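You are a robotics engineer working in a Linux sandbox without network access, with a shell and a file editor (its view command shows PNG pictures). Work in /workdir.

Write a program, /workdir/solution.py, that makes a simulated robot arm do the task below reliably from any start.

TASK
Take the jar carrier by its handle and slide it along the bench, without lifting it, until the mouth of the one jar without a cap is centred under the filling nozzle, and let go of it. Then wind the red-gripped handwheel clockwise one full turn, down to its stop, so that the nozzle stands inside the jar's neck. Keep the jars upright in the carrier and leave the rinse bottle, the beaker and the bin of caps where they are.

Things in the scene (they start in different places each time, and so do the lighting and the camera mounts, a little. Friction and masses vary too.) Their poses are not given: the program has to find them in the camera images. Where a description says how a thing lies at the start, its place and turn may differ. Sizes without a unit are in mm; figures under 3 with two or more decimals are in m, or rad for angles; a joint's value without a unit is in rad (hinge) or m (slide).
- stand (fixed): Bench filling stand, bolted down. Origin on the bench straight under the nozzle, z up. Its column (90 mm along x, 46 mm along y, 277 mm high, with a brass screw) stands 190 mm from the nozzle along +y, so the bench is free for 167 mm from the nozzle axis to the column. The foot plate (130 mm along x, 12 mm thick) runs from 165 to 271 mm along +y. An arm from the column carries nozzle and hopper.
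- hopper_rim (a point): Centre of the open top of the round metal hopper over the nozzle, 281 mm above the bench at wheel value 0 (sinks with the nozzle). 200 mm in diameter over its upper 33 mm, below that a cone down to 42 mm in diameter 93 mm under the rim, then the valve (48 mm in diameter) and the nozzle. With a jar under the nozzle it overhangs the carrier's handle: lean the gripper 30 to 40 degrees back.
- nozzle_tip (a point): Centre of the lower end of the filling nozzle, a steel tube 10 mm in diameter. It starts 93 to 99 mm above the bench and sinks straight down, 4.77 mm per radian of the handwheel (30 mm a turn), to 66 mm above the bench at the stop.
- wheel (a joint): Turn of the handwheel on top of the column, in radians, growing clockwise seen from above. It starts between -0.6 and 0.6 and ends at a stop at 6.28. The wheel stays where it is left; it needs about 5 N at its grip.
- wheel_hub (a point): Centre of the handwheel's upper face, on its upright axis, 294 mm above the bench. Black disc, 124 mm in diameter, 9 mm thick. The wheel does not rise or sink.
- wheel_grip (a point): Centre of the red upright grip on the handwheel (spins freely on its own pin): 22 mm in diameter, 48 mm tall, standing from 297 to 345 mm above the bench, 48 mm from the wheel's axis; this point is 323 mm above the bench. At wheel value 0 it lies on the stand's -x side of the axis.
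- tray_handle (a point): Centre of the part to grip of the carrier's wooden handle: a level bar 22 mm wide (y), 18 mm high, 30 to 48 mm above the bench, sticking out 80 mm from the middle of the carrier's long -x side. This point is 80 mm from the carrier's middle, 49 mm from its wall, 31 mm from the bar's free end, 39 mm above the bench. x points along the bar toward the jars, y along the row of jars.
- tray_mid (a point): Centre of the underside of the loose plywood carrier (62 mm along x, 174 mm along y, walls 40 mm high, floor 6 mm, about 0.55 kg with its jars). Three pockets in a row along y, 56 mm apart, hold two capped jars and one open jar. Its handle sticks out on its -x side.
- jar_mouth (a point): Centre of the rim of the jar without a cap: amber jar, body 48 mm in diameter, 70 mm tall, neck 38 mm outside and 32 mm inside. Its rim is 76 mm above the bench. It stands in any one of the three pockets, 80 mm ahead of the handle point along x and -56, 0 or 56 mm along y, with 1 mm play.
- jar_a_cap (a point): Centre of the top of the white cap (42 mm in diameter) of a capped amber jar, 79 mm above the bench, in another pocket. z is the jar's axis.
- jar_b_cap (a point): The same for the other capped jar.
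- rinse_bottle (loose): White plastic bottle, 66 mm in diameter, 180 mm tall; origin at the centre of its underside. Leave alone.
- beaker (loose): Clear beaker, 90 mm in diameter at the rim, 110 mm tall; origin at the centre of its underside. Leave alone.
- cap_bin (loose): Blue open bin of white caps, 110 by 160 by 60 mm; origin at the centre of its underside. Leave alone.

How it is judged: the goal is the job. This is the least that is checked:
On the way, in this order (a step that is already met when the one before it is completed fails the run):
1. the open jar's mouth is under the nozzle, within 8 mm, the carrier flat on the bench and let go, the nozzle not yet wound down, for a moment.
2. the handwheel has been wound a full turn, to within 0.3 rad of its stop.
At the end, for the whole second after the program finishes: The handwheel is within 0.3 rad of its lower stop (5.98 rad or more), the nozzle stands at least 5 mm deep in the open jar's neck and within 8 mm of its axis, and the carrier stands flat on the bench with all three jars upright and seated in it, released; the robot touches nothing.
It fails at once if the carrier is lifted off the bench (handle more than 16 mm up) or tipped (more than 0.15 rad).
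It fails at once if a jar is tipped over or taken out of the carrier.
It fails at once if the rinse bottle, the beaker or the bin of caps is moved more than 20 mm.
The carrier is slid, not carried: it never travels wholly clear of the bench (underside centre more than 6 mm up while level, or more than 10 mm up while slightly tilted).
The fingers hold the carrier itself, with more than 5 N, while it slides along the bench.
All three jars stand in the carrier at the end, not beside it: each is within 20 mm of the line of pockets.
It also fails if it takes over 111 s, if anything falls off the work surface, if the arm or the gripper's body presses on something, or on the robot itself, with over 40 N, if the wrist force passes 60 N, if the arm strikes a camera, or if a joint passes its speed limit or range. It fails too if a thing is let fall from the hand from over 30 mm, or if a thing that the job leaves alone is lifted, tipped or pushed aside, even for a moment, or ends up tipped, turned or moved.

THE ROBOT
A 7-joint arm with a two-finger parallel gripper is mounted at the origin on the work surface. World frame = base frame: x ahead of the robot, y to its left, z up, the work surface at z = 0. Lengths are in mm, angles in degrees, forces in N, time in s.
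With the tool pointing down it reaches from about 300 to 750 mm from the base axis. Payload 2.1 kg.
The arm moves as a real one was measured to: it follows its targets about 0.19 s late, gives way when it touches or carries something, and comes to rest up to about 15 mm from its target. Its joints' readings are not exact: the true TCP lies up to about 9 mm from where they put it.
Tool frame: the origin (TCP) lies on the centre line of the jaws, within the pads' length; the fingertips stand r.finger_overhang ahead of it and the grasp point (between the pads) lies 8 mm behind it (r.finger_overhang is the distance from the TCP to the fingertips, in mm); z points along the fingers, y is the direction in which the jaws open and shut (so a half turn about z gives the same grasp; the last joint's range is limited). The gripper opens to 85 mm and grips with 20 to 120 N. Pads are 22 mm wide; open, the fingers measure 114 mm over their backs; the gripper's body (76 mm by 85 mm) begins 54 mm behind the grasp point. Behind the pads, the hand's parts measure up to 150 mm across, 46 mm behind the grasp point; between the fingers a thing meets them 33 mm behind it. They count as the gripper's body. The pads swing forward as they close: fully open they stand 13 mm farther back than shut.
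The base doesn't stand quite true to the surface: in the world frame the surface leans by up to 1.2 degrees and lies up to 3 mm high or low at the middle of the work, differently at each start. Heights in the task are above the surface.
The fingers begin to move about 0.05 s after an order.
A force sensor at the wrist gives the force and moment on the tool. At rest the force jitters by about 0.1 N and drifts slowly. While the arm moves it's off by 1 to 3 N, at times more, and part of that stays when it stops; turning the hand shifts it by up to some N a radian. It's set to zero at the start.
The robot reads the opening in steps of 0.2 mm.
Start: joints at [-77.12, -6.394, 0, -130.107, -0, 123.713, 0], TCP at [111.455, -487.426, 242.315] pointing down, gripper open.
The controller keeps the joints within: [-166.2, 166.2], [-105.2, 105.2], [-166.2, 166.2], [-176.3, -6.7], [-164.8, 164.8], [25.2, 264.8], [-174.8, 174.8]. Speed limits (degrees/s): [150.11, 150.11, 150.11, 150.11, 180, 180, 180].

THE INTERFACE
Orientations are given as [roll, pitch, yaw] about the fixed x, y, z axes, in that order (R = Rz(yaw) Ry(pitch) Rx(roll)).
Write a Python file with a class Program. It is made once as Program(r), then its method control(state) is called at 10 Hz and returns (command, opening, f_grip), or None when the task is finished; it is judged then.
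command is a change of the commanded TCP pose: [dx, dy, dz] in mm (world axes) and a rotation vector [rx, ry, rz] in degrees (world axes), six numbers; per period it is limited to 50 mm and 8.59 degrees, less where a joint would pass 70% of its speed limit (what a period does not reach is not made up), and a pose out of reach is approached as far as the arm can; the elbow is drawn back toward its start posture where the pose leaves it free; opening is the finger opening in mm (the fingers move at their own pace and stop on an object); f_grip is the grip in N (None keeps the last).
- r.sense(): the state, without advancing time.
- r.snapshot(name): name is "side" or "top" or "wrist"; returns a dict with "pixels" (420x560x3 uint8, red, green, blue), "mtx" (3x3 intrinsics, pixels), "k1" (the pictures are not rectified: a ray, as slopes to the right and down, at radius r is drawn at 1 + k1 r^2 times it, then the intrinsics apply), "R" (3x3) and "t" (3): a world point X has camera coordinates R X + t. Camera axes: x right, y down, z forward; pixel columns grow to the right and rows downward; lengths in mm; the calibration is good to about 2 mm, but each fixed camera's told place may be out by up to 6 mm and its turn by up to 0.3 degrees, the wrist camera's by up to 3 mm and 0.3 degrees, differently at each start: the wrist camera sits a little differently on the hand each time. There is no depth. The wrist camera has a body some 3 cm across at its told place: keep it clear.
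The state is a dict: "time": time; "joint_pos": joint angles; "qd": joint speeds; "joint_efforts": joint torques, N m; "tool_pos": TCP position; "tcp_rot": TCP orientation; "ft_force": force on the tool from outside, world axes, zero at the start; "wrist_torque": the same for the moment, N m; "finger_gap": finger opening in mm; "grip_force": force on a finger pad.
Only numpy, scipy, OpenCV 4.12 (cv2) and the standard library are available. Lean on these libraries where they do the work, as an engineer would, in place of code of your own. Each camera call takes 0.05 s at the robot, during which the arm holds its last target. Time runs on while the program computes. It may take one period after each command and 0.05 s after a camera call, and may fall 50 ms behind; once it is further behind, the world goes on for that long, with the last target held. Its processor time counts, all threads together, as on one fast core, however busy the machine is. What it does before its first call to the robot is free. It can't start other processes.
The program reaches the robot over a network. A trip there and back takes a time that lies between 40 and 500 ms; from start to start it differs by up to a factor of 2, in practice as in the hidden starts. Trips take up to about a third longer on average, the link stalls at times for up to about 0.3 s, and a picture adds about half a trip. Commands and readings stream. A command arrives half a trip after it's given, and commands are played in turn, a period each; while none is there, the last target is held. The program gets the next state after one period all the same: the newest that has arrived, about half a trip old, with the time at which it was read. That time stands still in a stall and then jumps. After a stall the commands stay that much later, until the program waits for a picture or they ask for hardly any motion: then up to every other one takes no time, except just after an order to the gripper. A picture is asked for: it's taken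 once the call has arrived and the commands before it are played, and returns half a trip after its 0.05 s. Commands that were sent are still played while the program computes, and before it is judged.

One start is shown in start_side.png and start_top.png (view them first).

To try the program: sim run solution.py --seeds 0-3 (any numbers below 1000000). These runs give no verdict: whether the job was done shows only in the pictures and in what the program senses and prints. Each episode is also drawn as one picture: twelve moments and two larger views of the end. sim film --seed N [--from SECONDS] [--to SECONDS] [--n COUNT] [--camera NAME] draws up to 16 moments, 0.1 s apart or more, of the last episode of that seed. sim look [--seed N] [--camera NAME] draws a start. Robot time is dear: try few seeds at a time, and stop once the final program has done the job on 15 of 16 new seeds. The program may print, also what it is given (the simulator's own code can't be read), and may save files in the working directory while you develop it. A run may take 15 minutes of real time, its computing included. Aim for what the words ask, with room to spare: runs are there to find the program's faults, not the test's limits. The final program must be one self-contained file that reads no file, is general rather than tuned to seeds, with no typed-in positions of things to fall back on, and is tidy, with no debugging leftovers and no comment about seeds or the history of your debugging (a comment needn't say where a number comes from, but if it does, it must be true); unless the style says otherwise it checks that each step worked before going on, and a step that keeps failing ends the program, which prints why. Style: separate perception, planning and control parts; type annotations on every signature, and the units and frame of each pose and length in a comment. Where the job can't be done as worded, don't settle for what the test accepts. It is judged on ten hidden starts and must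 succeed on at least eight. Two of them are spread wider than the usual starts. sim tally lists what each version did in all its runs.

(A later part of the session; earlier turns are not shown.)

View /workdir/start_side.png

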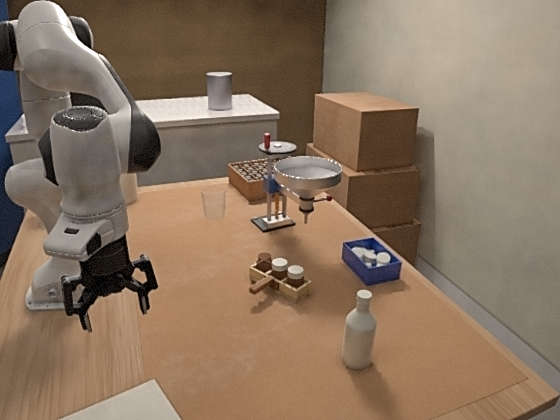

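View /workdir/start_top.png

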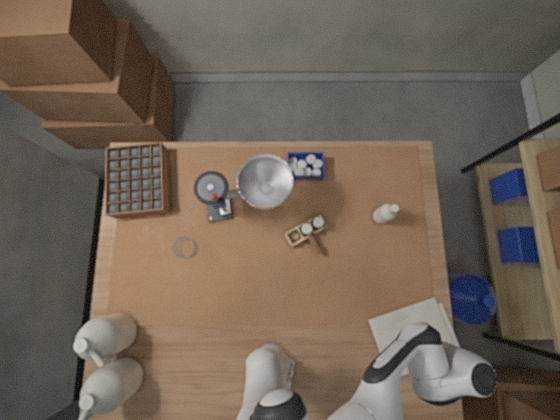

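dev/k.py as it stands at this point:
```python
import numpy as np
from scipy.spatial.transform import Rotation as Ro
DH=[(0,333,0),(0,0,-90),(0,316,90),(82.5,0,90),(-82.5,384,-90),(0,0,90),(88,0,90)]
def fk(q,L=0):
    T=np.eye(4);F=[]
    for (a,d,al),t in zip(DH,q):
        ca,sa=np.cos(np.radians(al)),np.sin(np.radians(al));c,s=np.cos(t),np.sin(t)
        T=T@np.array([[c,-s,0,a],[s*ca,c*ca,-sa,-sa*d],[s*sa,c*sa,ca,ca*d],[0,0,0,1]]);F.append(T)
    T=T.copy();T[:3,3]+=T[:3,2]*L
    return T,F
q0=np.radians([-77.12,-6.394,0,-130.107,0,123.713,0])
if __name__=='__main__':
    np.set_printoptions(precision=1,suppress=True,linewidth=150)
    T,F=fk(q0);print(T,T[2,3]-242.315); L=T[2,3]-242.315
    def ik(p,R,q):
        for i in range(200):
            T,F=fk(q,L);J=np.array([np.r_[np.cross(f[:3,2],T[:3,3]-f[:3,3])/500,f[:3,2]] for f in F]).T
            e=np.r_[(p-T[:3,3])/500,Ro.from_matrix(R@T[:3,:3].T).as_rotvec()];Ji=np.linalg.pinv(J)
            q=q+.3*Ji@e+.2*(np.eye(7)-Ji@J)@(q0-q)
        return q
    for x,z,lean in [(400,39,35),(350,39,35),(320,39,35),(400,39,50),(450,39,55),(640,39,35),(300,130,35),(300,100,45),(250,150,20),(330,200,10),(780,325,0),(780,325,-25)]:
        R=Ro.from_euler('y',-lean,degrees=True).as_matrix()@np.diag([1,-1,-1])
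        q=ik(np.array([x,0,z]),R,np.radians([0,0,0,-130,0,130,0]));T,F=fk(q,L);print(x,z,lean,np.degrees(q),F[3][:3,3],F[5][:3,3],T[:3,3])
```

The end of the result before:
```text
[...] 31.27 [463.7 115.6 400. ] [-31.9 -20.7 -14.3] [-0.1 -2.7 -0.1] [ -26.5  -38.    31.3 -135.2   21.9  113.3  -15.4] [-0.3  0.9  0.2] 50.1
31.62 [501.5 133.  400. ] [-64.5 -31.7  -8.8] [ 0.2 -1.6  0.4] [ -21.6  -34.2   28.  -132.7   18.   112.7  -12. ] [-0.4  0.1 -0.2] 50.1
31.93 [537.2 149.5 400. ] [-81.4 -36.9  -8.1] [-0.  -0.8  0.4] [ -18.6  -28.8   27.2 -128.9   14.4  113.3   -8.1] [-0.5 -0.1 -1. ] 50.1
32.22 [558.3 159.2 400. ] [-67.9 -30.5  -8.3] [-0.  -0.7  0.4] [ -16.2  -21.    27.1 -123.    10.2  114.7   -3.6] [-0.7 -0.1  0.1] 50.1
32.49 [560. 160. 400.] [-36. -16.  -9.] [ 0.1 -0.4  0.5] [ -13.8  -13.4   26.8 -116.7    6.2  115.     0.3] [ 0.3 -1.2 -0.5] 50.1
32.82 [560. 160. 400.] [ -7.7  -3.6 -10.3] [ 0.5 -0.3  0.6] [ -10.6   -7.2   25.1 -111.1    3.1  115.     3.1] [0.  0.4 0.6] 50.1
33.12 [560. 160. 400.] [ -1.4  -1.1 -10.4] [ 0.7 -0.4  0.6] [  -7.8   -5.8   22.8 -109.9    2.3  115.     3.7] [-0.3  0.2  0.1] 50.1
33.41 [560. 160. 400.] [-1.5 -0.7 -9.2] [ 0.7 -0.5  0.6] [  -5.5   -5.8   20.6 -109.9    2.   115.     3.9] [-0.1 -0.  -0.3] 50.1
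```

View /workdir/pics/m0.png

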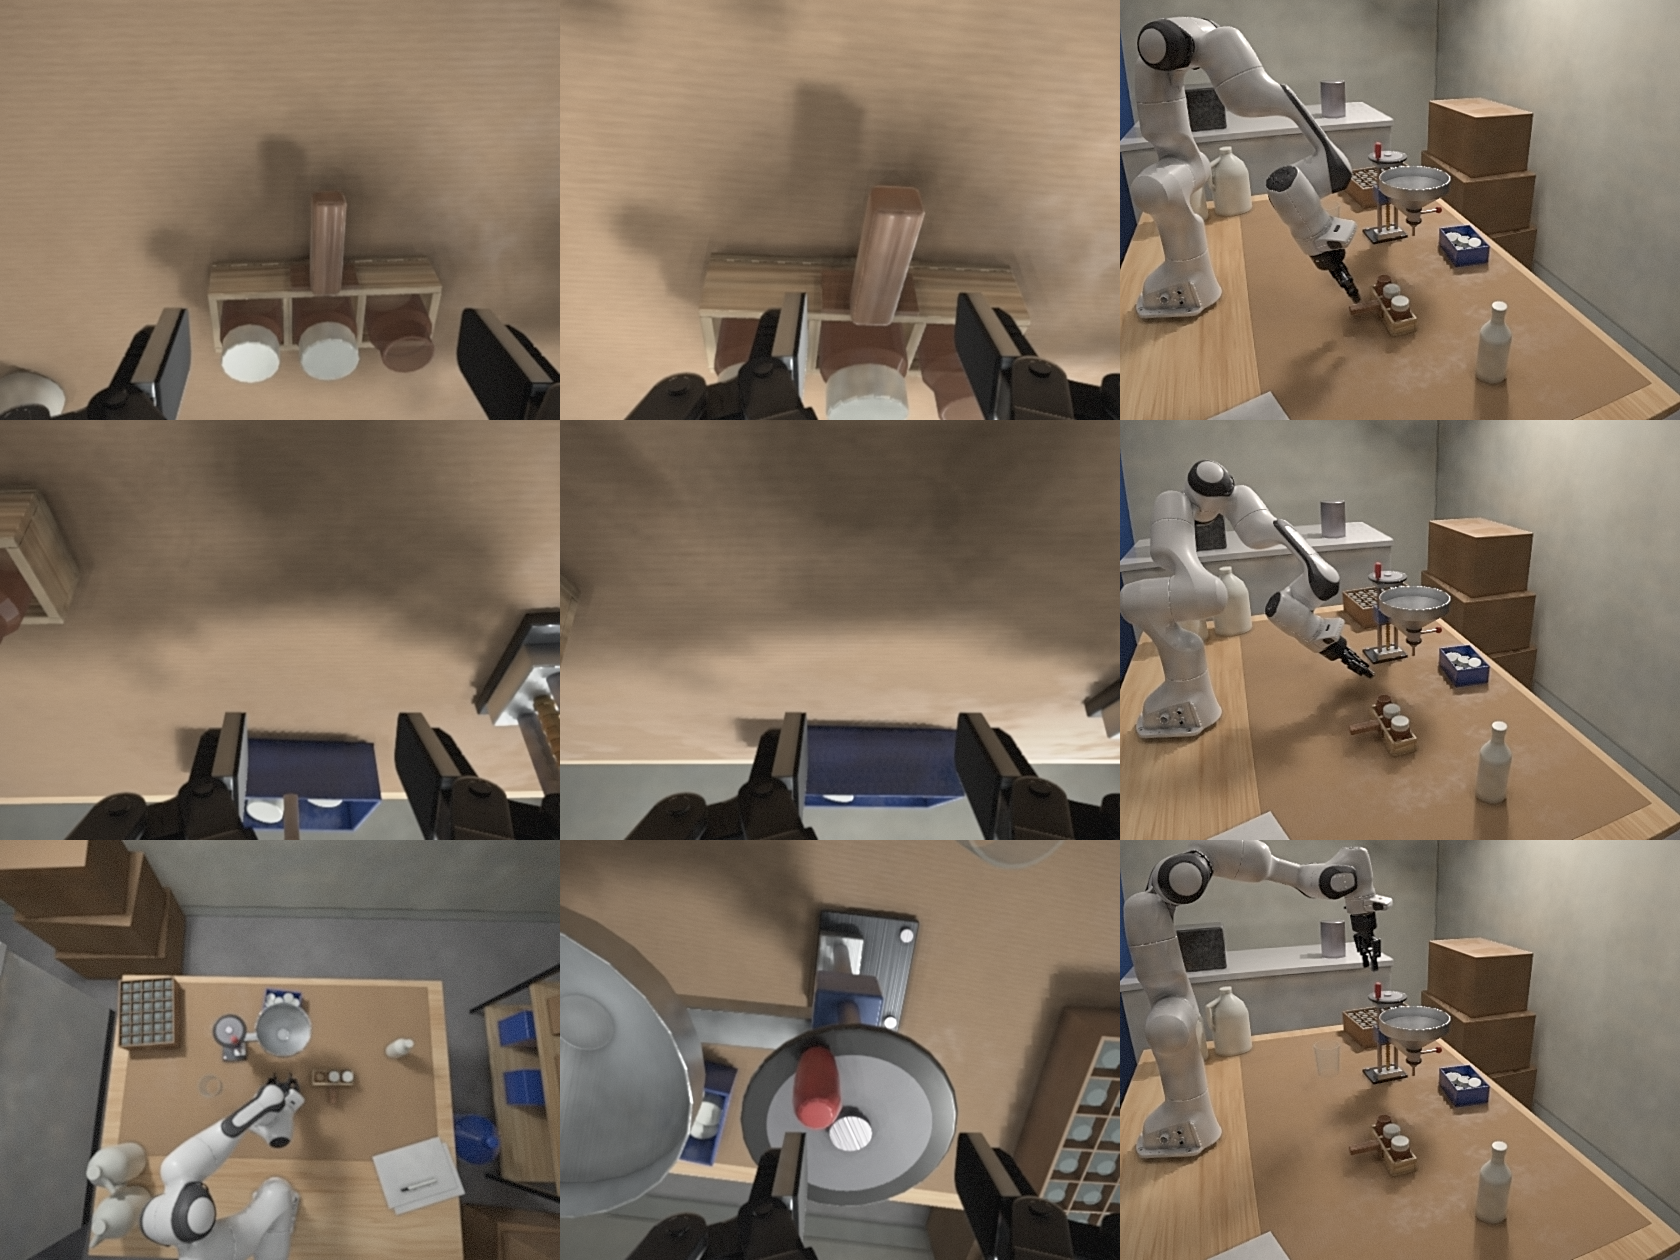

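```bash
cd /workdir; cat > dev/fit.py <<'E'
import sys; sys.path.insert(0,'dev')
from k import *
import pickle
np.set_printoptions(precision=1,suppress=True,linewidth=200)
log,pics=pickle.load(open('data/e1.pkl','rb'))
L=269.4
t=np.array([l[0]['time'] for l in log]);Q=np.array([l[0]['joint_pos'] for l in log])
def sim(k,lam,it,cap,W=np.ones(7)):
    q=q0.copy();out=[]
    for st,p,R in log:
        for i in range(it):
            T,F=fk(q,L);J=np.array([np.r_[np.cross(f[:3,2],T[:3,3]-f[:3,3])/1000,f[:3,2]] for f in F]).T
            e=np.r_[(p-T[:3,3])/1000,Ro.from_matrix(R@T[:3,:3].T).as_rotvec()];Ji=J.T@np.linalg.inv(J@J.T+lam**2*np.eye(6))
            n=(np.eye(7)-np.linalg.pinv(J)@J)@(W*(q0-q))*k*(i==0)
            n*=min(1,cap/max(np.abs(n).max(),1e-9))
            q=q+Ji@e+n
        out.append(q)
    return np.degrees(out)
res=[]
for k in (.01,.02,.03,.05,.08,.12,.2):
  for cap in (.02,.04,1):
    o=sim(k,.01,3,cap); e=np.sqrt(((o[:-5]-Q[5:])**2).mean()); res.append((e,k,cap))
print(sorted(res)[:6]);_,k,cap=min(res)
o=sim(k,.01,3,cap)
for i in range(0,len(o)-5,8): print(t[i+5].round(1),Q[i+5],o[i]-Q[i+5])
E
python3 dev/fit.py
```

```text
[(np.float64(11.13022421784624), 0.2, 0.02), (np.float64(11.403605568584442), 0.12, 0.02), (np.float64(11.614979903274278), 0.08, 0.02), (np.float64(11.674420096692414), 0.03, 0.02), (np.float64(11.678376461835015), 0.05, 0.02), (np.float64(11.866422445073779), 0.02, 0.02)]
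0.4 [ -77.1   -6.3    0.  -130.2    0.   123.7   -0. ] [ 0.1 -0.3  0.  -0.2  0.1  0.1 -0.3]
1.2 [ -72.2  -11.2    1.8 -138.5    2.8  128.5  -12.6] [ 1.6 -4.   0.2 -4.4  2.   2.6 -4.7]
2.0 [ -56.8  -20.2    2.7 -152.8   11.7  138.4  -38.3] [ 3.4 -2.4 -0.9 -2.7  1.9  2.4 -4.6]
2.7 [ -44.1  -21.1    2.3 -157.2   17.2  144.6  -53.6] [ 2.1 -1.  -1.8 -1.   1.   1.4 -2.2]
4.1 [ -41.4  -21.1   -0.1 -157.4   17.3  145.1  -54.5] [-0.2 -1.   0.3 -0.8  0.7  1.  -1.1]
4.9 [ -36.7  -18.2   -3.4 -159.2   22.6  151.8  -60.2] [ 0.4  2.8  0.7  0.1  5.5  3.4 -5.4]
5.6 [ -22.6   -2.6  -11.  -155.6   61.7  162.3  -97. ] [-10.7   2.3  11.2   2.    4.7   0.9  -4.8]
7.4 [ -24.4   -0.2   -8.7 -154.    66.   162.4 -101.4] [-18.    0.3  18.2   0.6   1.3   0.9  -1.3]
8.2 [ -26.1   -2.8   -7.9 -153.9   57.   162.3  -93.6] [-24.4  -4.9  23.8  -1.4  -0.4  -4.    1.8]
9.0 [ -30.   -13.    -5.9 -156.4   41.9  157.2  -79.1] [-12.7  -2.   14.6  -0.9   6.3  -2.   -2.5]
9.8 [ -13.5  -14.7   -1.5 -162.4   62.4  169.6  -78.1] [-8.3 -0.6 15.2  0.  14.7  1.5 -6.7]
10.6 [ -10.2   -7.6   17.3 -151.6  134.4  181.2 -127.7] [-22.6  -0.1  24.    0.8  -2.6  -0.6   5.4]
11.9 [ -30.9   -6.3   38.9 -149.7  135.7  181.2 -127. ] [-10.9  -3.2  12.5  -2.3  -8.2  -2.2  11.3]
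12.8 [ -53.2   -6.2   58.9 -149.3  150.   177.5 -142.3] [-18.8  -7.5  20.8  -2.2 -10.3  -6.8  16.5]
13.6 [ -99.1  -16.3  103.7 -151.2  158.9  156.6 -144.2] [  4.9 -19.3   1.3  -1.9  -3.9  -9.9  20. ]
14.4 [ -94.2  -36.   105.6 -152.7  155.   147.4 -123.3] [ 2.9 -8.3 -0.3 -1.2 -0.8 -5.2  7.9]
16.7 [ -91.7  -40.9  105.2 -153.2  154.   145.5 -117.5] [  4.6 -11.5   0.1  -1.6  -0.7  -6.3  11.4]
17.5 [ -87.3  -44.   105.2 -153.2  154.   145.5 -112.5] [  6.3 -16.3   1.1  -1.8  -0.7  -6.7  16.8]
18.3 [ -85.3  -46.8  105.2 -153.2  154.   145.5 -109. ] [  8.  -22.1   2.   -2.7  -1.5 -10.3  22.6]
19.1 [ -85.3  -48.3  105.1 -154.   153.7  144.5 -108.2] [  7.  -24.7   2.3  -3.   -1.4 -13.6  24. ]
19.9 [ -87.9  -48.5  104.7 -154.4  152.4  142.4 -108.2] [  6.7 -22.4   2.   -2.8  -0.3 -12.7  20.4]
20.7 [ -88.   -48.5  104.7 -154.5  152.4  142.4 -108.7] [  7.4 -21.9   2.   -3.5   0.1 -12.5  20.3]
21.5 [ -85.8  -46.7  103.1 -157.5  152.4  142.4 -110.5] [  8.3 -21.7   3.4  -3.9   1.6 -12.1  20.6]
22.3 [ -84.8  -45.5  102.3 -158.6  153.   142.4 -111.9] [  7.6 -22.3   4.1  -3.3   1.3 -11.8  21.4]
23.1 [ -85.4  -45.2  102.3 -157.8  153.   142.4 -112.2] [  5.8 -23.9   4.2  -1.4   0.  -12.1  22.7]
23.9 [ -88.5  -45.2  103.5 -155.2  153.   142.4 -112.4] [  7.1 -25.3   3.1  -2.   -0.9 -12.5  24.2]
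24.7 [ -88.5  -45.2  103.5 -155.1  152.7  142.4 -112.4] [  7.5 -25.1   2.5  -2.2  -1.3 -12.4  24.4]
25.5 [ -87.6  -44.9  101.2 -155.   150.3  142.6 -112.1] [  7.7 -23.9   1.9  -3.   -1.8 -11.8  24.4]
26.3 [ -86.8  -44.5  100.3 -155.   149.6  143.  -111.7] [  7.  -23.7   2.4  -3.1  -1.5 -11.9  23.7]
27.1 [ -86.8  -44.5  100.8 -155.   149.6  143.  -111.7] [  6.1 -24.7   4.   -2.5   0.7 -12.4  23.3]
27.9 [ -88.4  -44.5  103.2 -155.   150.7  143.  -111.7] [  7.1 -26.    3.4  -2.1   1.4 -13.1  23.5]
28.7 [ -87.3  -44.1  100.9 -155.   146.2  144.4 -109.6] [  9.7 -21.5  -3.2  -4.1  -9.6 -12.2  26.5]
29.5 [ -50.2  -34.5   55.6 -159.7   69.3  151.7  -53.5] [-10.2 -22.7   3.4   1.3  -0.7 -25.3   4. ]
30.3 [ -41.2  -44.    41.2 -157.3   42.4  135.1  -33.3] [-10.2  -8.6   6.3   5.7   5.8 -14.4  -3.6]
31.1 [ -28.7  -39.8   32.6 -137.7   23.9  115.   -17.3] [-13.6  -3.7   8.4   6.2   7.1 -10.   -5.7]
31.9 [ -18.6  -28.8   27.2 -128.9   14.4  113.3   -8.1] [-18.6  -1.   15.    5.8   7.6  -3.9  -4.9]
32.7 [ -11.7   -8.9   25.9 -112.7    3.9  115.     2.4] [-24.3   1.   23.5   4.9   1.9  -2.5  -0.5]
```

```bash
cd /workdir; cat > dev/fit2.py <<'E'
import sys; sys.path.insert(0,'dev')
from k import *
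import pickle
from scipy.optimize import least_squares
np.set_printoptions(precision=3,suppress=True,linewidth=200)
log,pics=pickle.load(open('data/e1.pkl','rb'))
L=269.4
t=np.array([l[0]['time'] for l in log]);Q=np.array([l[0]['joint_pos'] for l in log])
# null-space velocity of the measured path vs candidates
for i in range(0,len(Q)-4,4):
    q=np.radians(Q[i+1]);T,F=fk(q,L);J=np.array([np.r_[np.cross(f[:3,2],T[:3,3]-f[:3,3])/1000,f[:3,2]] for f in F]).T
    n=np.linalg.svd(J)[2][-1];n*=np.sign(n[2])
    print(f'{t[i]:.1f} {t[i+3]-t[i]:.1f} v={n@(Q[i+3]-Q[i])/3:6.2f}',np.round(n,2),np.round(n*np.degrees(q0-q)),round(n@np.degrees(q0-q)))
E
python3 dev/fit2.py
```

```text
0.0 0.2 v=  0.00 [-0.71 -0.    0.7   0.    0.09 -0.   -0.07] [ 0.  0. -0.  0. -0.  0.  0.] 0
0.3 0.3 v= -0.00 [-0.71 -0.    0.7   0.    0.09 -0.   -0.07] [ 0.  0. -0.  0. -0.  0. -0.] 0
0.7 0.3 v= -0.10 [-0.71 -0.    0.69  0.    0.1  -0.   -0.08] [ 1. -0. -0.  0. -0.  0. -0.] 0
1.1 0.3 v= -0.25 [-0.7  -0.    0.68  0.    0.17 -0.01 -0.13] [ 3. -0. -1.  0. -0.  0. -2.] 0
1.5 0.3 v= -0.40 [-0.67 -0.01  0.67  0.01  0.26 -0.02 -0.2 ] [ 8. -0. -2.  0. -2.  0. -5.] -1
1.9 0.3 v= -0.37 [-0.63 -0.01  0.65  0.01  0.33 -0.04 -0.25] [13. -0. -2.  0. -4.  1. -9.] -1
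2.3 0.3 v= -0.27 [-0.61 -0.01  0.64  0.02  0.37 -0.06 -0.27] [ 17.  -0.  -2.   0.  -6.   1. -13.] -2
2.6 0.3 v= -0.40 [-0.6  -0.    0.64  0.02  0.38 -0.06 -0.27] [ 20.  -0.  -2.   1.  -7.   1. -15.] -1
3.1 0.3 v= -0.24 [-0.6   0.    0.64  0.02  0.38 -0.06 -0.27] [ 21.   0.  -1.   1.  -7.   1. -15.] 0
4.0 0.3 v= -0.02 [-0.6   0.01  0.64  0.02  0.38 -0.06 -0.27] [ 21.   0.   0.   1.  -7.   1. -15.] 2
4.4 0.3 v= -0.39 [-0.6   0.01  0.64  0.02  0.39 -0.06 -0.28] [ 22.   0.   0.   1.  -7.   1. -15.] 2
4.8 0.3 v= -0.02 [-0.6   0.02  0.65  0.03  0.38 -0.07 -0.27] [ 24.   0.   2.   1.  -9.   2. -16.] 5
5.2 0.2 v=  0.21 [-0.65  0.03  0.69  0.03  0.25 -0.08 -0.18] [ 32.   0.   6.   1. -10.   3. -14.] 18
5.6 0.3 v=  0.10 [-0.7   0.01  0.71  0.01  0.05 -0.03 -0.03] [38. -0.  8.  0. -3.  1. -3.] 42
5.9 0.3 v=  0.11 [-0.71  0.    0.71  0.    0.   -0.   -0.  ] [39. -0.  8.  0. -0.  0. -0.] 46
6.4 1.3 v=  0.77 [-0.71  0.    0.71  0.    0.   -0.   -0.  ] [37. -0.  6.  0. -0.  0. -0.] 43
7.7 0.3 v=  0.23 [-0.71  0.    0.71  0.    0.   -0.   -0.  ] [37. -0.  6.  0. -0.  0. -0.] 43
8.1 0.3 v=  0.39 [-0.7   0.01  0.71  0.01  0.05 -0.03 -0.04] [36. -0.  6.  0. -3.  1. -3.] 36
8.5 0.3 v= -0.11 [-0.67  0.02  0.69  0.03  0.23 -0.08 -0.16] [ 32.   0.   5.   1. -10.   3. -13.] 17
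8.9 0.3 v=  0.01 [-0.65  0.02  0.67  0.03  0.27 -0.1  -0.19] [ 31.   0.   4.   1. -11.   3. -15.] 12
9.3 0.3 v= -0.54 [-0.64  0.02  0.67  0.04  0.3  -0.11 -0.21] [ 33.   0.   3.   1. -14.   4. -16.] 11
9.7 0.3 v= -0.38 [-0.64  0.02  0.66  0.05  0.3  -0.14 -0.21] [ 41.   0.   1.   2. -19.   6. -16.] 15
10.1 0.3 v=  0.91 [-0.7  -0.01  0.69 -0.02 -0.02 -0.14  0.08] [55. -0. -0. -1.  1.  8.  8.] 71
10.5 0.3 v=  1.86 [-0.57 -0.04  0.64 -0.07 -0.3  -0.07  0.4 ] [ 38.  -0. -11.  -2.  40.   4.  51.] 121
10.9 0.4 v=  2.30 [-0.56 -0.05  0.63 -0.07 -0.31 -0.06  0.42] [ 31.   0. -18.  -1.  43.   3.  55.] 114
11.3 0.8 v=  3.47 [-0.55 -0.07  0.62 -0.08 -0.33 -0.07  0.44] [ 25.   0. -24.  -2.  45.   4.  56.] 105
12.2 0.3 v=  1.89 [-0.54 -0.08  0.61 -0.08 -0.34 -0.07  0.45] [ 24.   0. -25.  -2.  46.   4.  57.] 105
12.6 0.3 v=  2.91 [-0.47 -0.12  0.57 -0.07 -0.38 -0.07  0.53] [ 11.   0. -34.  -1.  56.   4.  76.] 112
13.1 0.3 v=  1.01 [ 0.16 -0.3   0.01 -0.06 -0.49 -0.1   0.8 ] [  2.   0.  -1.  -1.  79.   4. 125.] 209
13.5 0.3 v= -4.17 [-0.42  0.41  0.26  0.06  0.3   0.15 -0.68] [ -9.   4. -27.   1. -47.  -5. -98.] -182
13.8 0.3 v= -3.49 [-0.33  0.52  0.14  0.07  0.23  0.21 -0.71] [ -6.  12. -14.   2. -36.  -5. -92.] -141
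14.3 1.9 v= -2.90 [-0.3   0.55  0.09  0.08  0.2   0.24 -0.71] [ -5.  16. -10.   2. -31.  -6. -87.] -120
16.2 0.3 v= -0.12 [-0.28  0.57  0.06  0.08  0.18  0.26 -0.7 ] [ -4.  19.  -6.   2. -27.  -6. -83.] -105
16.6 0.3 v= -0.75 [-0.27  0.57  0.06  0.08  0.17  0.26 -0.7 ] [ -4.  20.  -6.   2. -27.  -6. -82.] -103
17.0 0.3 v= -0.83 [-0.27  0.58  0.05  0.08  0.17  0.26 -0.7 ] [ -3.  21.  -5.   2. -27.  -6. -81.] -99
17.4 0.3 v= -0.78 [-0.26  0.58  0.04  0.08  0.17  0.26 -0.7 ] [ -3.  22.  -4.   2. -27.  -6. -79.] -95
17.8 0.3 v= -0.56 [-0.25  0.58  0.03  0.08  0.17  0.26 -0.71] [ -2.  23.  -3.   2. -27.  -6. -78.] -91
18.2 0.3 v= -0.33 [-0.25  0.58  0.02  0.08  0.18  0.26 -0.71] [ -2.  23.  -2.   2. -27.  -6. -77.] -88
18.6 0.3 v= -0.21 [-0.24  0.58  0.01  0.08  0.18  0.26 -0.71] [ -2.  24.  -1.   2. -27.  -6. -77.] -87
19.0 0.3 v= -0.14 [-0.24  0.59  0.    0.08  0.16  0.27 -0.7 ] [ -2.  25.  -0.   2. -25.  -6. -76.] -82
19.4 0.3 v= -0.01 [-0.24  0.6   0.    0.08  0.14  0.28 -0.69] [ -2.  25.  -0.   2. -21.  -5. -75.] -77
19.8 0.3 v=  0.02 [-0.24  0.61  0.01  0.08  0.13  0.28 -0.69] [ -3.  25.  -1.   2. -20.  -5. -74.] -75
20.2 0.3 v=  0.05 [-0.24  0.61  0.01  0.08  0.13  0.28 -0.69] [ -3.  25.  -1.   2. -20.  -5. -74.] -75
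20.6 0.3 v=  0.13 [-0.24  0.6   0.    0.08  0.13  0.28 -0.69] [ -3.  25.  -0.   2. -20.  -5. -75.] -76
21.0 0.3 v= -0.20 [ 0.24 -0.6   0.01 -0.08 -0.13 -0.28  0.69] [  3. -25.  -1.  -2.  20.   5.  75.] 75
21.4 0.3 v= -0.19 [ 0.23 -0.6   0.04 -0.08 -0.13 -0.28  0.69] [  2. -24.  -4.  -2.  20.   5.  76.] 73
21.8 0.3 v= -0.18 [ 0.22 -0.6   0.05 -0.08 -0.13 -0.28  0.7 ] [  2. -24.  -5.  -2.  20.   5.  77.] 73
22.2 0.3 v= -0.13 [ 0.22 -0.6   0.05 -0.08 -0.13 -0.28  0.7 ] [  2. -24.  -5.  -2.  20.   5.  78.] 74
22.6 0.3 v= -0.03 [ 0.22 -0.6   0.05 -0.08 -0.13 -0.28  0.7 ] [  2. -23.  -5.  -2.  20.   5.  78.] 74
23.0 0.3 v= -0.17 [ 0.22 -0.6   0.04 -0.08 -0.13 -0.28  0.69] [  2. -23.  -4.  -2.  20.   5.  78.] 75
23.4 0.3 v= -0.12 [ 0.23 -0.61  0.01 -0.08 -0.13 -0.28  0.69] [  2. -24.  -1.  -2.  20.   5.  78.] 79
23.8 0.3 v=  0.01 [-0.24  0.61  0.    0.08  0.13  0.28 -0.69] [ -3.  24.  -0.   2. -20.  -5. -77.] -80
24.2 0.3 v= -0.00 [-0.24  0.61  0.    0.08  0.13  0.28 -0.69] [ -3.  24.  -0.   2. -20.  -5. -77.] -80
24.6 0.3 v= -0.02 [-0.24  0.61  0.    0.08  0.13  0.28 -0.69] [ -3.  24.  -0.   2. -20.  -5. -77.] -80
25.0 0.3 v= -0.05 [-0.23  0.61  0.    0.08  0.13  0.29 -0.68] [ -3.  24.  -0.   2. -20.  -5. -77.] -79
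25.4 0.3 v=  0.07 [ 0.21 -0.62  0.01 -0.09 -0.13 -0.3   0.68] [  2. -24.  -1.  -2.  19.   6.  76.] 76
25.8 0.3 v=  0.02 [ 0.2  -0.62  0.02 -0.09 -0.13 -0.31  0.68] [  2. -24.  -2.  -2.  20.   6.  76.] 76
26.2 0.3 v=  0.01 [ 0.2  -0.62  0.02 -0.09 -0.13 -0.31  0.68] [  2. -24.  -2.  -2.  20.   6.  75.] 76
26.6 0.3 v=  0.00 [ 0.2  -0.62  0.02 -0.09 -0.13 -0.31  0.68] [  2. -24.  -2.  -2.  20.   6.  75.] 76
27.0 0.3 v= -0.04 [ 0.2  -0.62  0.01 -0.09 -0.13 -0.31  0.68] [  2. -24.  -1.  -2.  20.   6.  75.] 76
27.4 0.3 v=  0.08 [-0.23  0.61  0.    0.09  0.13  0.3  -0.68] [ -2.  23.  -0.   2. -20.  -6. -76.] -79
27.8 0.3 v=  0.01 [-0.24  0.61  0.01  0.08  0.13  0.3  -0.68] [ -3.  23.  -1.   2. -20.  -6. -76.] -81
28.2 0.3 v= -0.01 [-0.24  0.61  0.01  0.08  0.13  0.3  -0.68] [ -3.  23.  -1.   2. -20.  -6. -76.] -81
28.6 0.3 v= -1.75 [-0.21  0.61  0.    0.09  0.14  0.34 -0.66] [ -2.  23.  -0.   2. -21.  -7. -73.] -77
29.0 0.3 v=  1.47 [-0.17 -0.64  0.2  -0.1  -0.1  -0.55  0.44] [  2. -17. -15.  -3.  11.  20.  39.] 36
29.4 0.2 v= -1.89 [-0.49 -0.38  0.46  0.06  0.42 -0.41 -0.24] [ 13. -11. -25.   2. -29.  11. -13.] -52
29.8 0.3 v= -2.82 [-0.48 -0.32  0.43  0.07  0.49 -0.34 -0.33] [ 15. -12. -20.   2. -25.   5. -13.] -49
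30.2 0.3 v= -2.48 [-0.5  -0.28  0.45  0.06  0.5  -0.29 -0.36] [ 18. -11. -18.   2. -21.   3. -12.] -39
30.6 0.3 v= -2.23 [-0.56 -0.27  0.44  0.05  0.48 -0.23 -0.37] [ 24. -10. -16.   1. -15.   0.  -9.] -25
31.0 0.3 v= -2.58 [-0.62 -0.24  0.45  0.04  0.44 -0.17 -0.36] [ 30.  -8. -15.   0. -11.  -2.  -6.] -11
31.4 0.3 v= -2.27 [-0.65 -0.21  0.48  0.03  0.41 -0.13 -0.33] [ 35.  -6. -14.   0.  -8.  -1.  -4.] 1
31.8 0.3 v= -2.04 [-0.68 -0.16  0.54  0.02  0.36 -0.08 -0.29] [ 40.  -4. -15.  -0.  -5.  -1.  -2.] 13
32.2 0.3 v= -1.54 [-0.71 -0.11  0.61  0.01  0.27 -0.04 -0.2 ] [ 44.  -1. -16.  -0.  -2.  -0.  -0.] 23
32.6 0.3 v= -1.36 [-0.72 -0.05  0.67  0.    0.14 -0.01 -0.1 ] [ 47.  -0. -17.  -0.  -1.  -0.   0.] 29
33.0 0.3 v= -1.18 [-0.72 -0.03  0.68  0.    0.09 -0.   -0.06] [ 50.   0. -16.  -0.  -0.  -0.   0.] 34
```

```bash
cd /workdir; sed -i 's/W=np.ones(7)/W=np.array([0,1,1,1,1,1,0])/; s/for k in (.01,.02,.03,.05,.08,.12,.2)/for k in (.03,.04,.05,.06,.07,.08,.1,.12,.2)/; s/o\[:-5\]-Q\[5:\]/o[:-6]-Q[6:]/; s/len(o)-5,8/len(o)-6,8/; s/i+5/i+6/g' dev/fit.py; python3 dev/fit.py
```

```text
[(np.float64(2.744871205506679), 0.08, 0.04), (np.float64(2.81485588015889), 0.08, 1), (np.float64(3.797166484326518), 0.1, 0.04), (np.float64(4.173963229228902), 0.1, 1), (np.float64(4.6913654366650235), 0.12, 0.04), (np.float64(5.324934926184687), 0.12, 1)]
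0.5 [ -77.1   -6.3    0.  -130.3   -0.   123.7   -0.2] [ 0.  -0.3 -0.  -0.1  0.1  0.1 -0.1]
1.3 [ -70.8  -12.6    2.  -140.6    3.8  129.7  -15.6] [ 0.3 -2.6 -0.1 -2.3  1.   1.4 -1.7]
2.0 [ -55.1  -20.5    2.7 -153.6   12.5  139.3  -40.5] [ 1.4 -2.  -0.6 -1.8  1.3  1.6 -2.6]
2.9 [ -43.3  -21.1    2.  -157.3   17.3  144.9  -54.1] [ 1.6 -1.  -1.7 -0.9  0.8  1.2 -1.5]
4.2 [ -41.4  -21.1   -0.1 -157.4   17.3  145.1  -54.5] [ 1.4 -1.  -1.4 -0.9 -0.4  1.2 -0.3]
5.0 [ -34.9  -16.6   -4.6 -159.3   25.5  153.9  -63.1] [ 2.2  1.1 -2.   0.1  0.5  1.7 -1.1]
5.8 [ -22.5   -1.1  -11.  -154.7   64.7  162.3 -100.1] [ 1.5  0.8 -1.1  1.1  1.8  0.9 -1.7]
7.5 [ -24.4   -0.2   -8.7 -154.    66.   162.4 -101.4] [ 0.1  0.3 -0.   0.6  1.3  0.9 -1.3]
8.3 [ -26.5   -3.8   -7.7 -154.    54.7  162.   -91.4] [-1.6 -3.8  1.  -1.9 -2.7 -1.5  2.7]
9.1 [ -29.6  -13.2   -5.5 -156.8   42.   157.2  -78.6] [ 0.5 -1.9  0.2 -1.2  0.1  0.4  1.2]
9.9 [  -8.4  -14.7   -1.3 -162.6   70.4  172.8  -80.7] [ 3.2 -0.5 -1.9 -0.7  0.8  2.3 -0.2]
10.7 [ -13.6   -7.    20.5 -150.8  137.7  181.2 -130.8] [-3.7  1.2  3.   2.2  4.   1.4 -4.5]
12.0 [ -31.    -6.3   39.  -149.7  135.6  181.2 -127. ] [ 1.6 -0.6 -1.8 -0.1  0.5  0.2 -0.5]
12.9 [ -61.8   -6.    66.  -149.1  155.8  175.5 -149.4] [-1.8  0.1  1.3  0.8 -1.6 -0.3  1.3]
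13.6 [ -99.1  -18.3  104.4 -151.5  158.7  155.2 -142.2] [-3.3 -5.3  4.3 -0.   1.4 -3.8  1.7]
16.0 [ -92.4  -40.2  105.2 -153.1  154.1  145.7 -118.6] [-2.4  3.2  0.8  0.1  2.1 -0.4 -5.4]
16.8 [ -91.2  -41.2  105.2 -153.2  154.   145.5 -116.9] [ 0.1 -1.5  0.3 -0.4  1.2 -2.  -0. ]
17.6 [ -86.9  -44.3  105.2 -153.2  154.   145.5 -111.9] [ 0.2 -1.9  0.8 -0.   2.3 -0.6  0.1]
18.4 [ -85.2  -47.   105.2 -153.2  154.   145.5 -108.8] [ 0.2 -2.   0.8 -0.2  1.7 -1.3  0.4]
19.2 [ -85.7  -48.4  105.  -154.1  153.5  144.1 -108.2] [-1.3 -1.3  0.5 -0.1  0.8 -2.4 -0.3]
20.0 [ -87.9  -48.5  104.7 -154.4  152.4  142.4 -108.3] [-1.8  0.5  0.5 -0.   1.2 -1.9 -3. ]
20.8 [ -88.   -48.4  104.6 -154.8  152.4  142.4 -108.9] [-1.3  1.9  0.1 -0.4  1.8 -1.4 -4. ]
21.6 [ -85.5  -46.5  102.9 -157.8  152.5  142.4 -110.7] [-0.7  2.6 -0.2 -0.8  3.5 -1.3 -5.4]
22.4 [ -84.8  -45.4  102.3 -158.6  153.   142.4 -111.9] [-1.6  3.6 -0.  -0.2  3.7 -0.5 -6.6]
23.2 [ -85.6  -45.2  102.3 -157.6  153.   142.4 -112.3] [-3.9  3.   1.7  1.5  2.6  0.  -5.7]
24.0 [ -88.5  -45.2  103.5 -155.1  153.   142.4 -112.4] [-2.6  0.7  1.8  1.1  1.3 -0.3 -2.8]
24.8 [ -88.5  -45.2  103.5 -155.1  152.5  142.4 -112.4] [-1.6  0.1  0.9  0.8  0.9 -0.4 -1.5]
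25.6 [ -87.4  -44.8  101.  -155.   150.2  142.6 -112. ] [ 0.1  0.8 -0.   0.2  0.6  0.8 -0.5]
26.4 [ -86.8  -44.5  100.3 -155.   149.6  143.  -111.7] [ 0.   0.4  0.2  0.1  0.8  0.5 -0.3]
27.2 [ -86.9  -44.5  101.1 -155.   149.6  143.  -111.7] [-1.8 -0.9  2.1  0.4  2.7 -0.7 -0.9]
28.0 [ -88.4  -44.5  103.2 -155.   150.7  143.  -111.7] [-1.9 -1.7  2.   0.8  3.1 -1.7 -1.5]
28.8 [ -84.4  -42.3   97.  -155.   139.8  147.7 -106. ] [ 1.3  3.5 -1.5 -0.  -0.2  2.1 -1.1]
29.6 [ -49.5  -37.4   53.1 -159.6   63.6  147.3  -49.2] [  6.3  -4.   -8.1  -1.1 -12.4  -4.3  10.4]
30.4 [ -39.2  -44.    39.5 -155.    38.9  132.1  -30.4] [ 8.4  3.1 -8.4  1.1 -9.7 -0.2  7.5]
31.2 [ -27.2  -38.5   31.7 -135.8   22.5  113.6  -15.9] [ 8.9  4.5 -7.   3.  -6.9 -2.2  5.8]
32.0 [ -17.8  -26.3   27.2 -127.1   13.1  113.8   -6.6] [ 7.5  3.8 -6.   3.2 -4.5 -1.2  4.1]
32.8 [ -10.6   -7.2   25.1 -111.1    3.1  115.     3.1] [ 6.6  1.9 -5.7  3.3 -2.2 -2.3  2.2]
```

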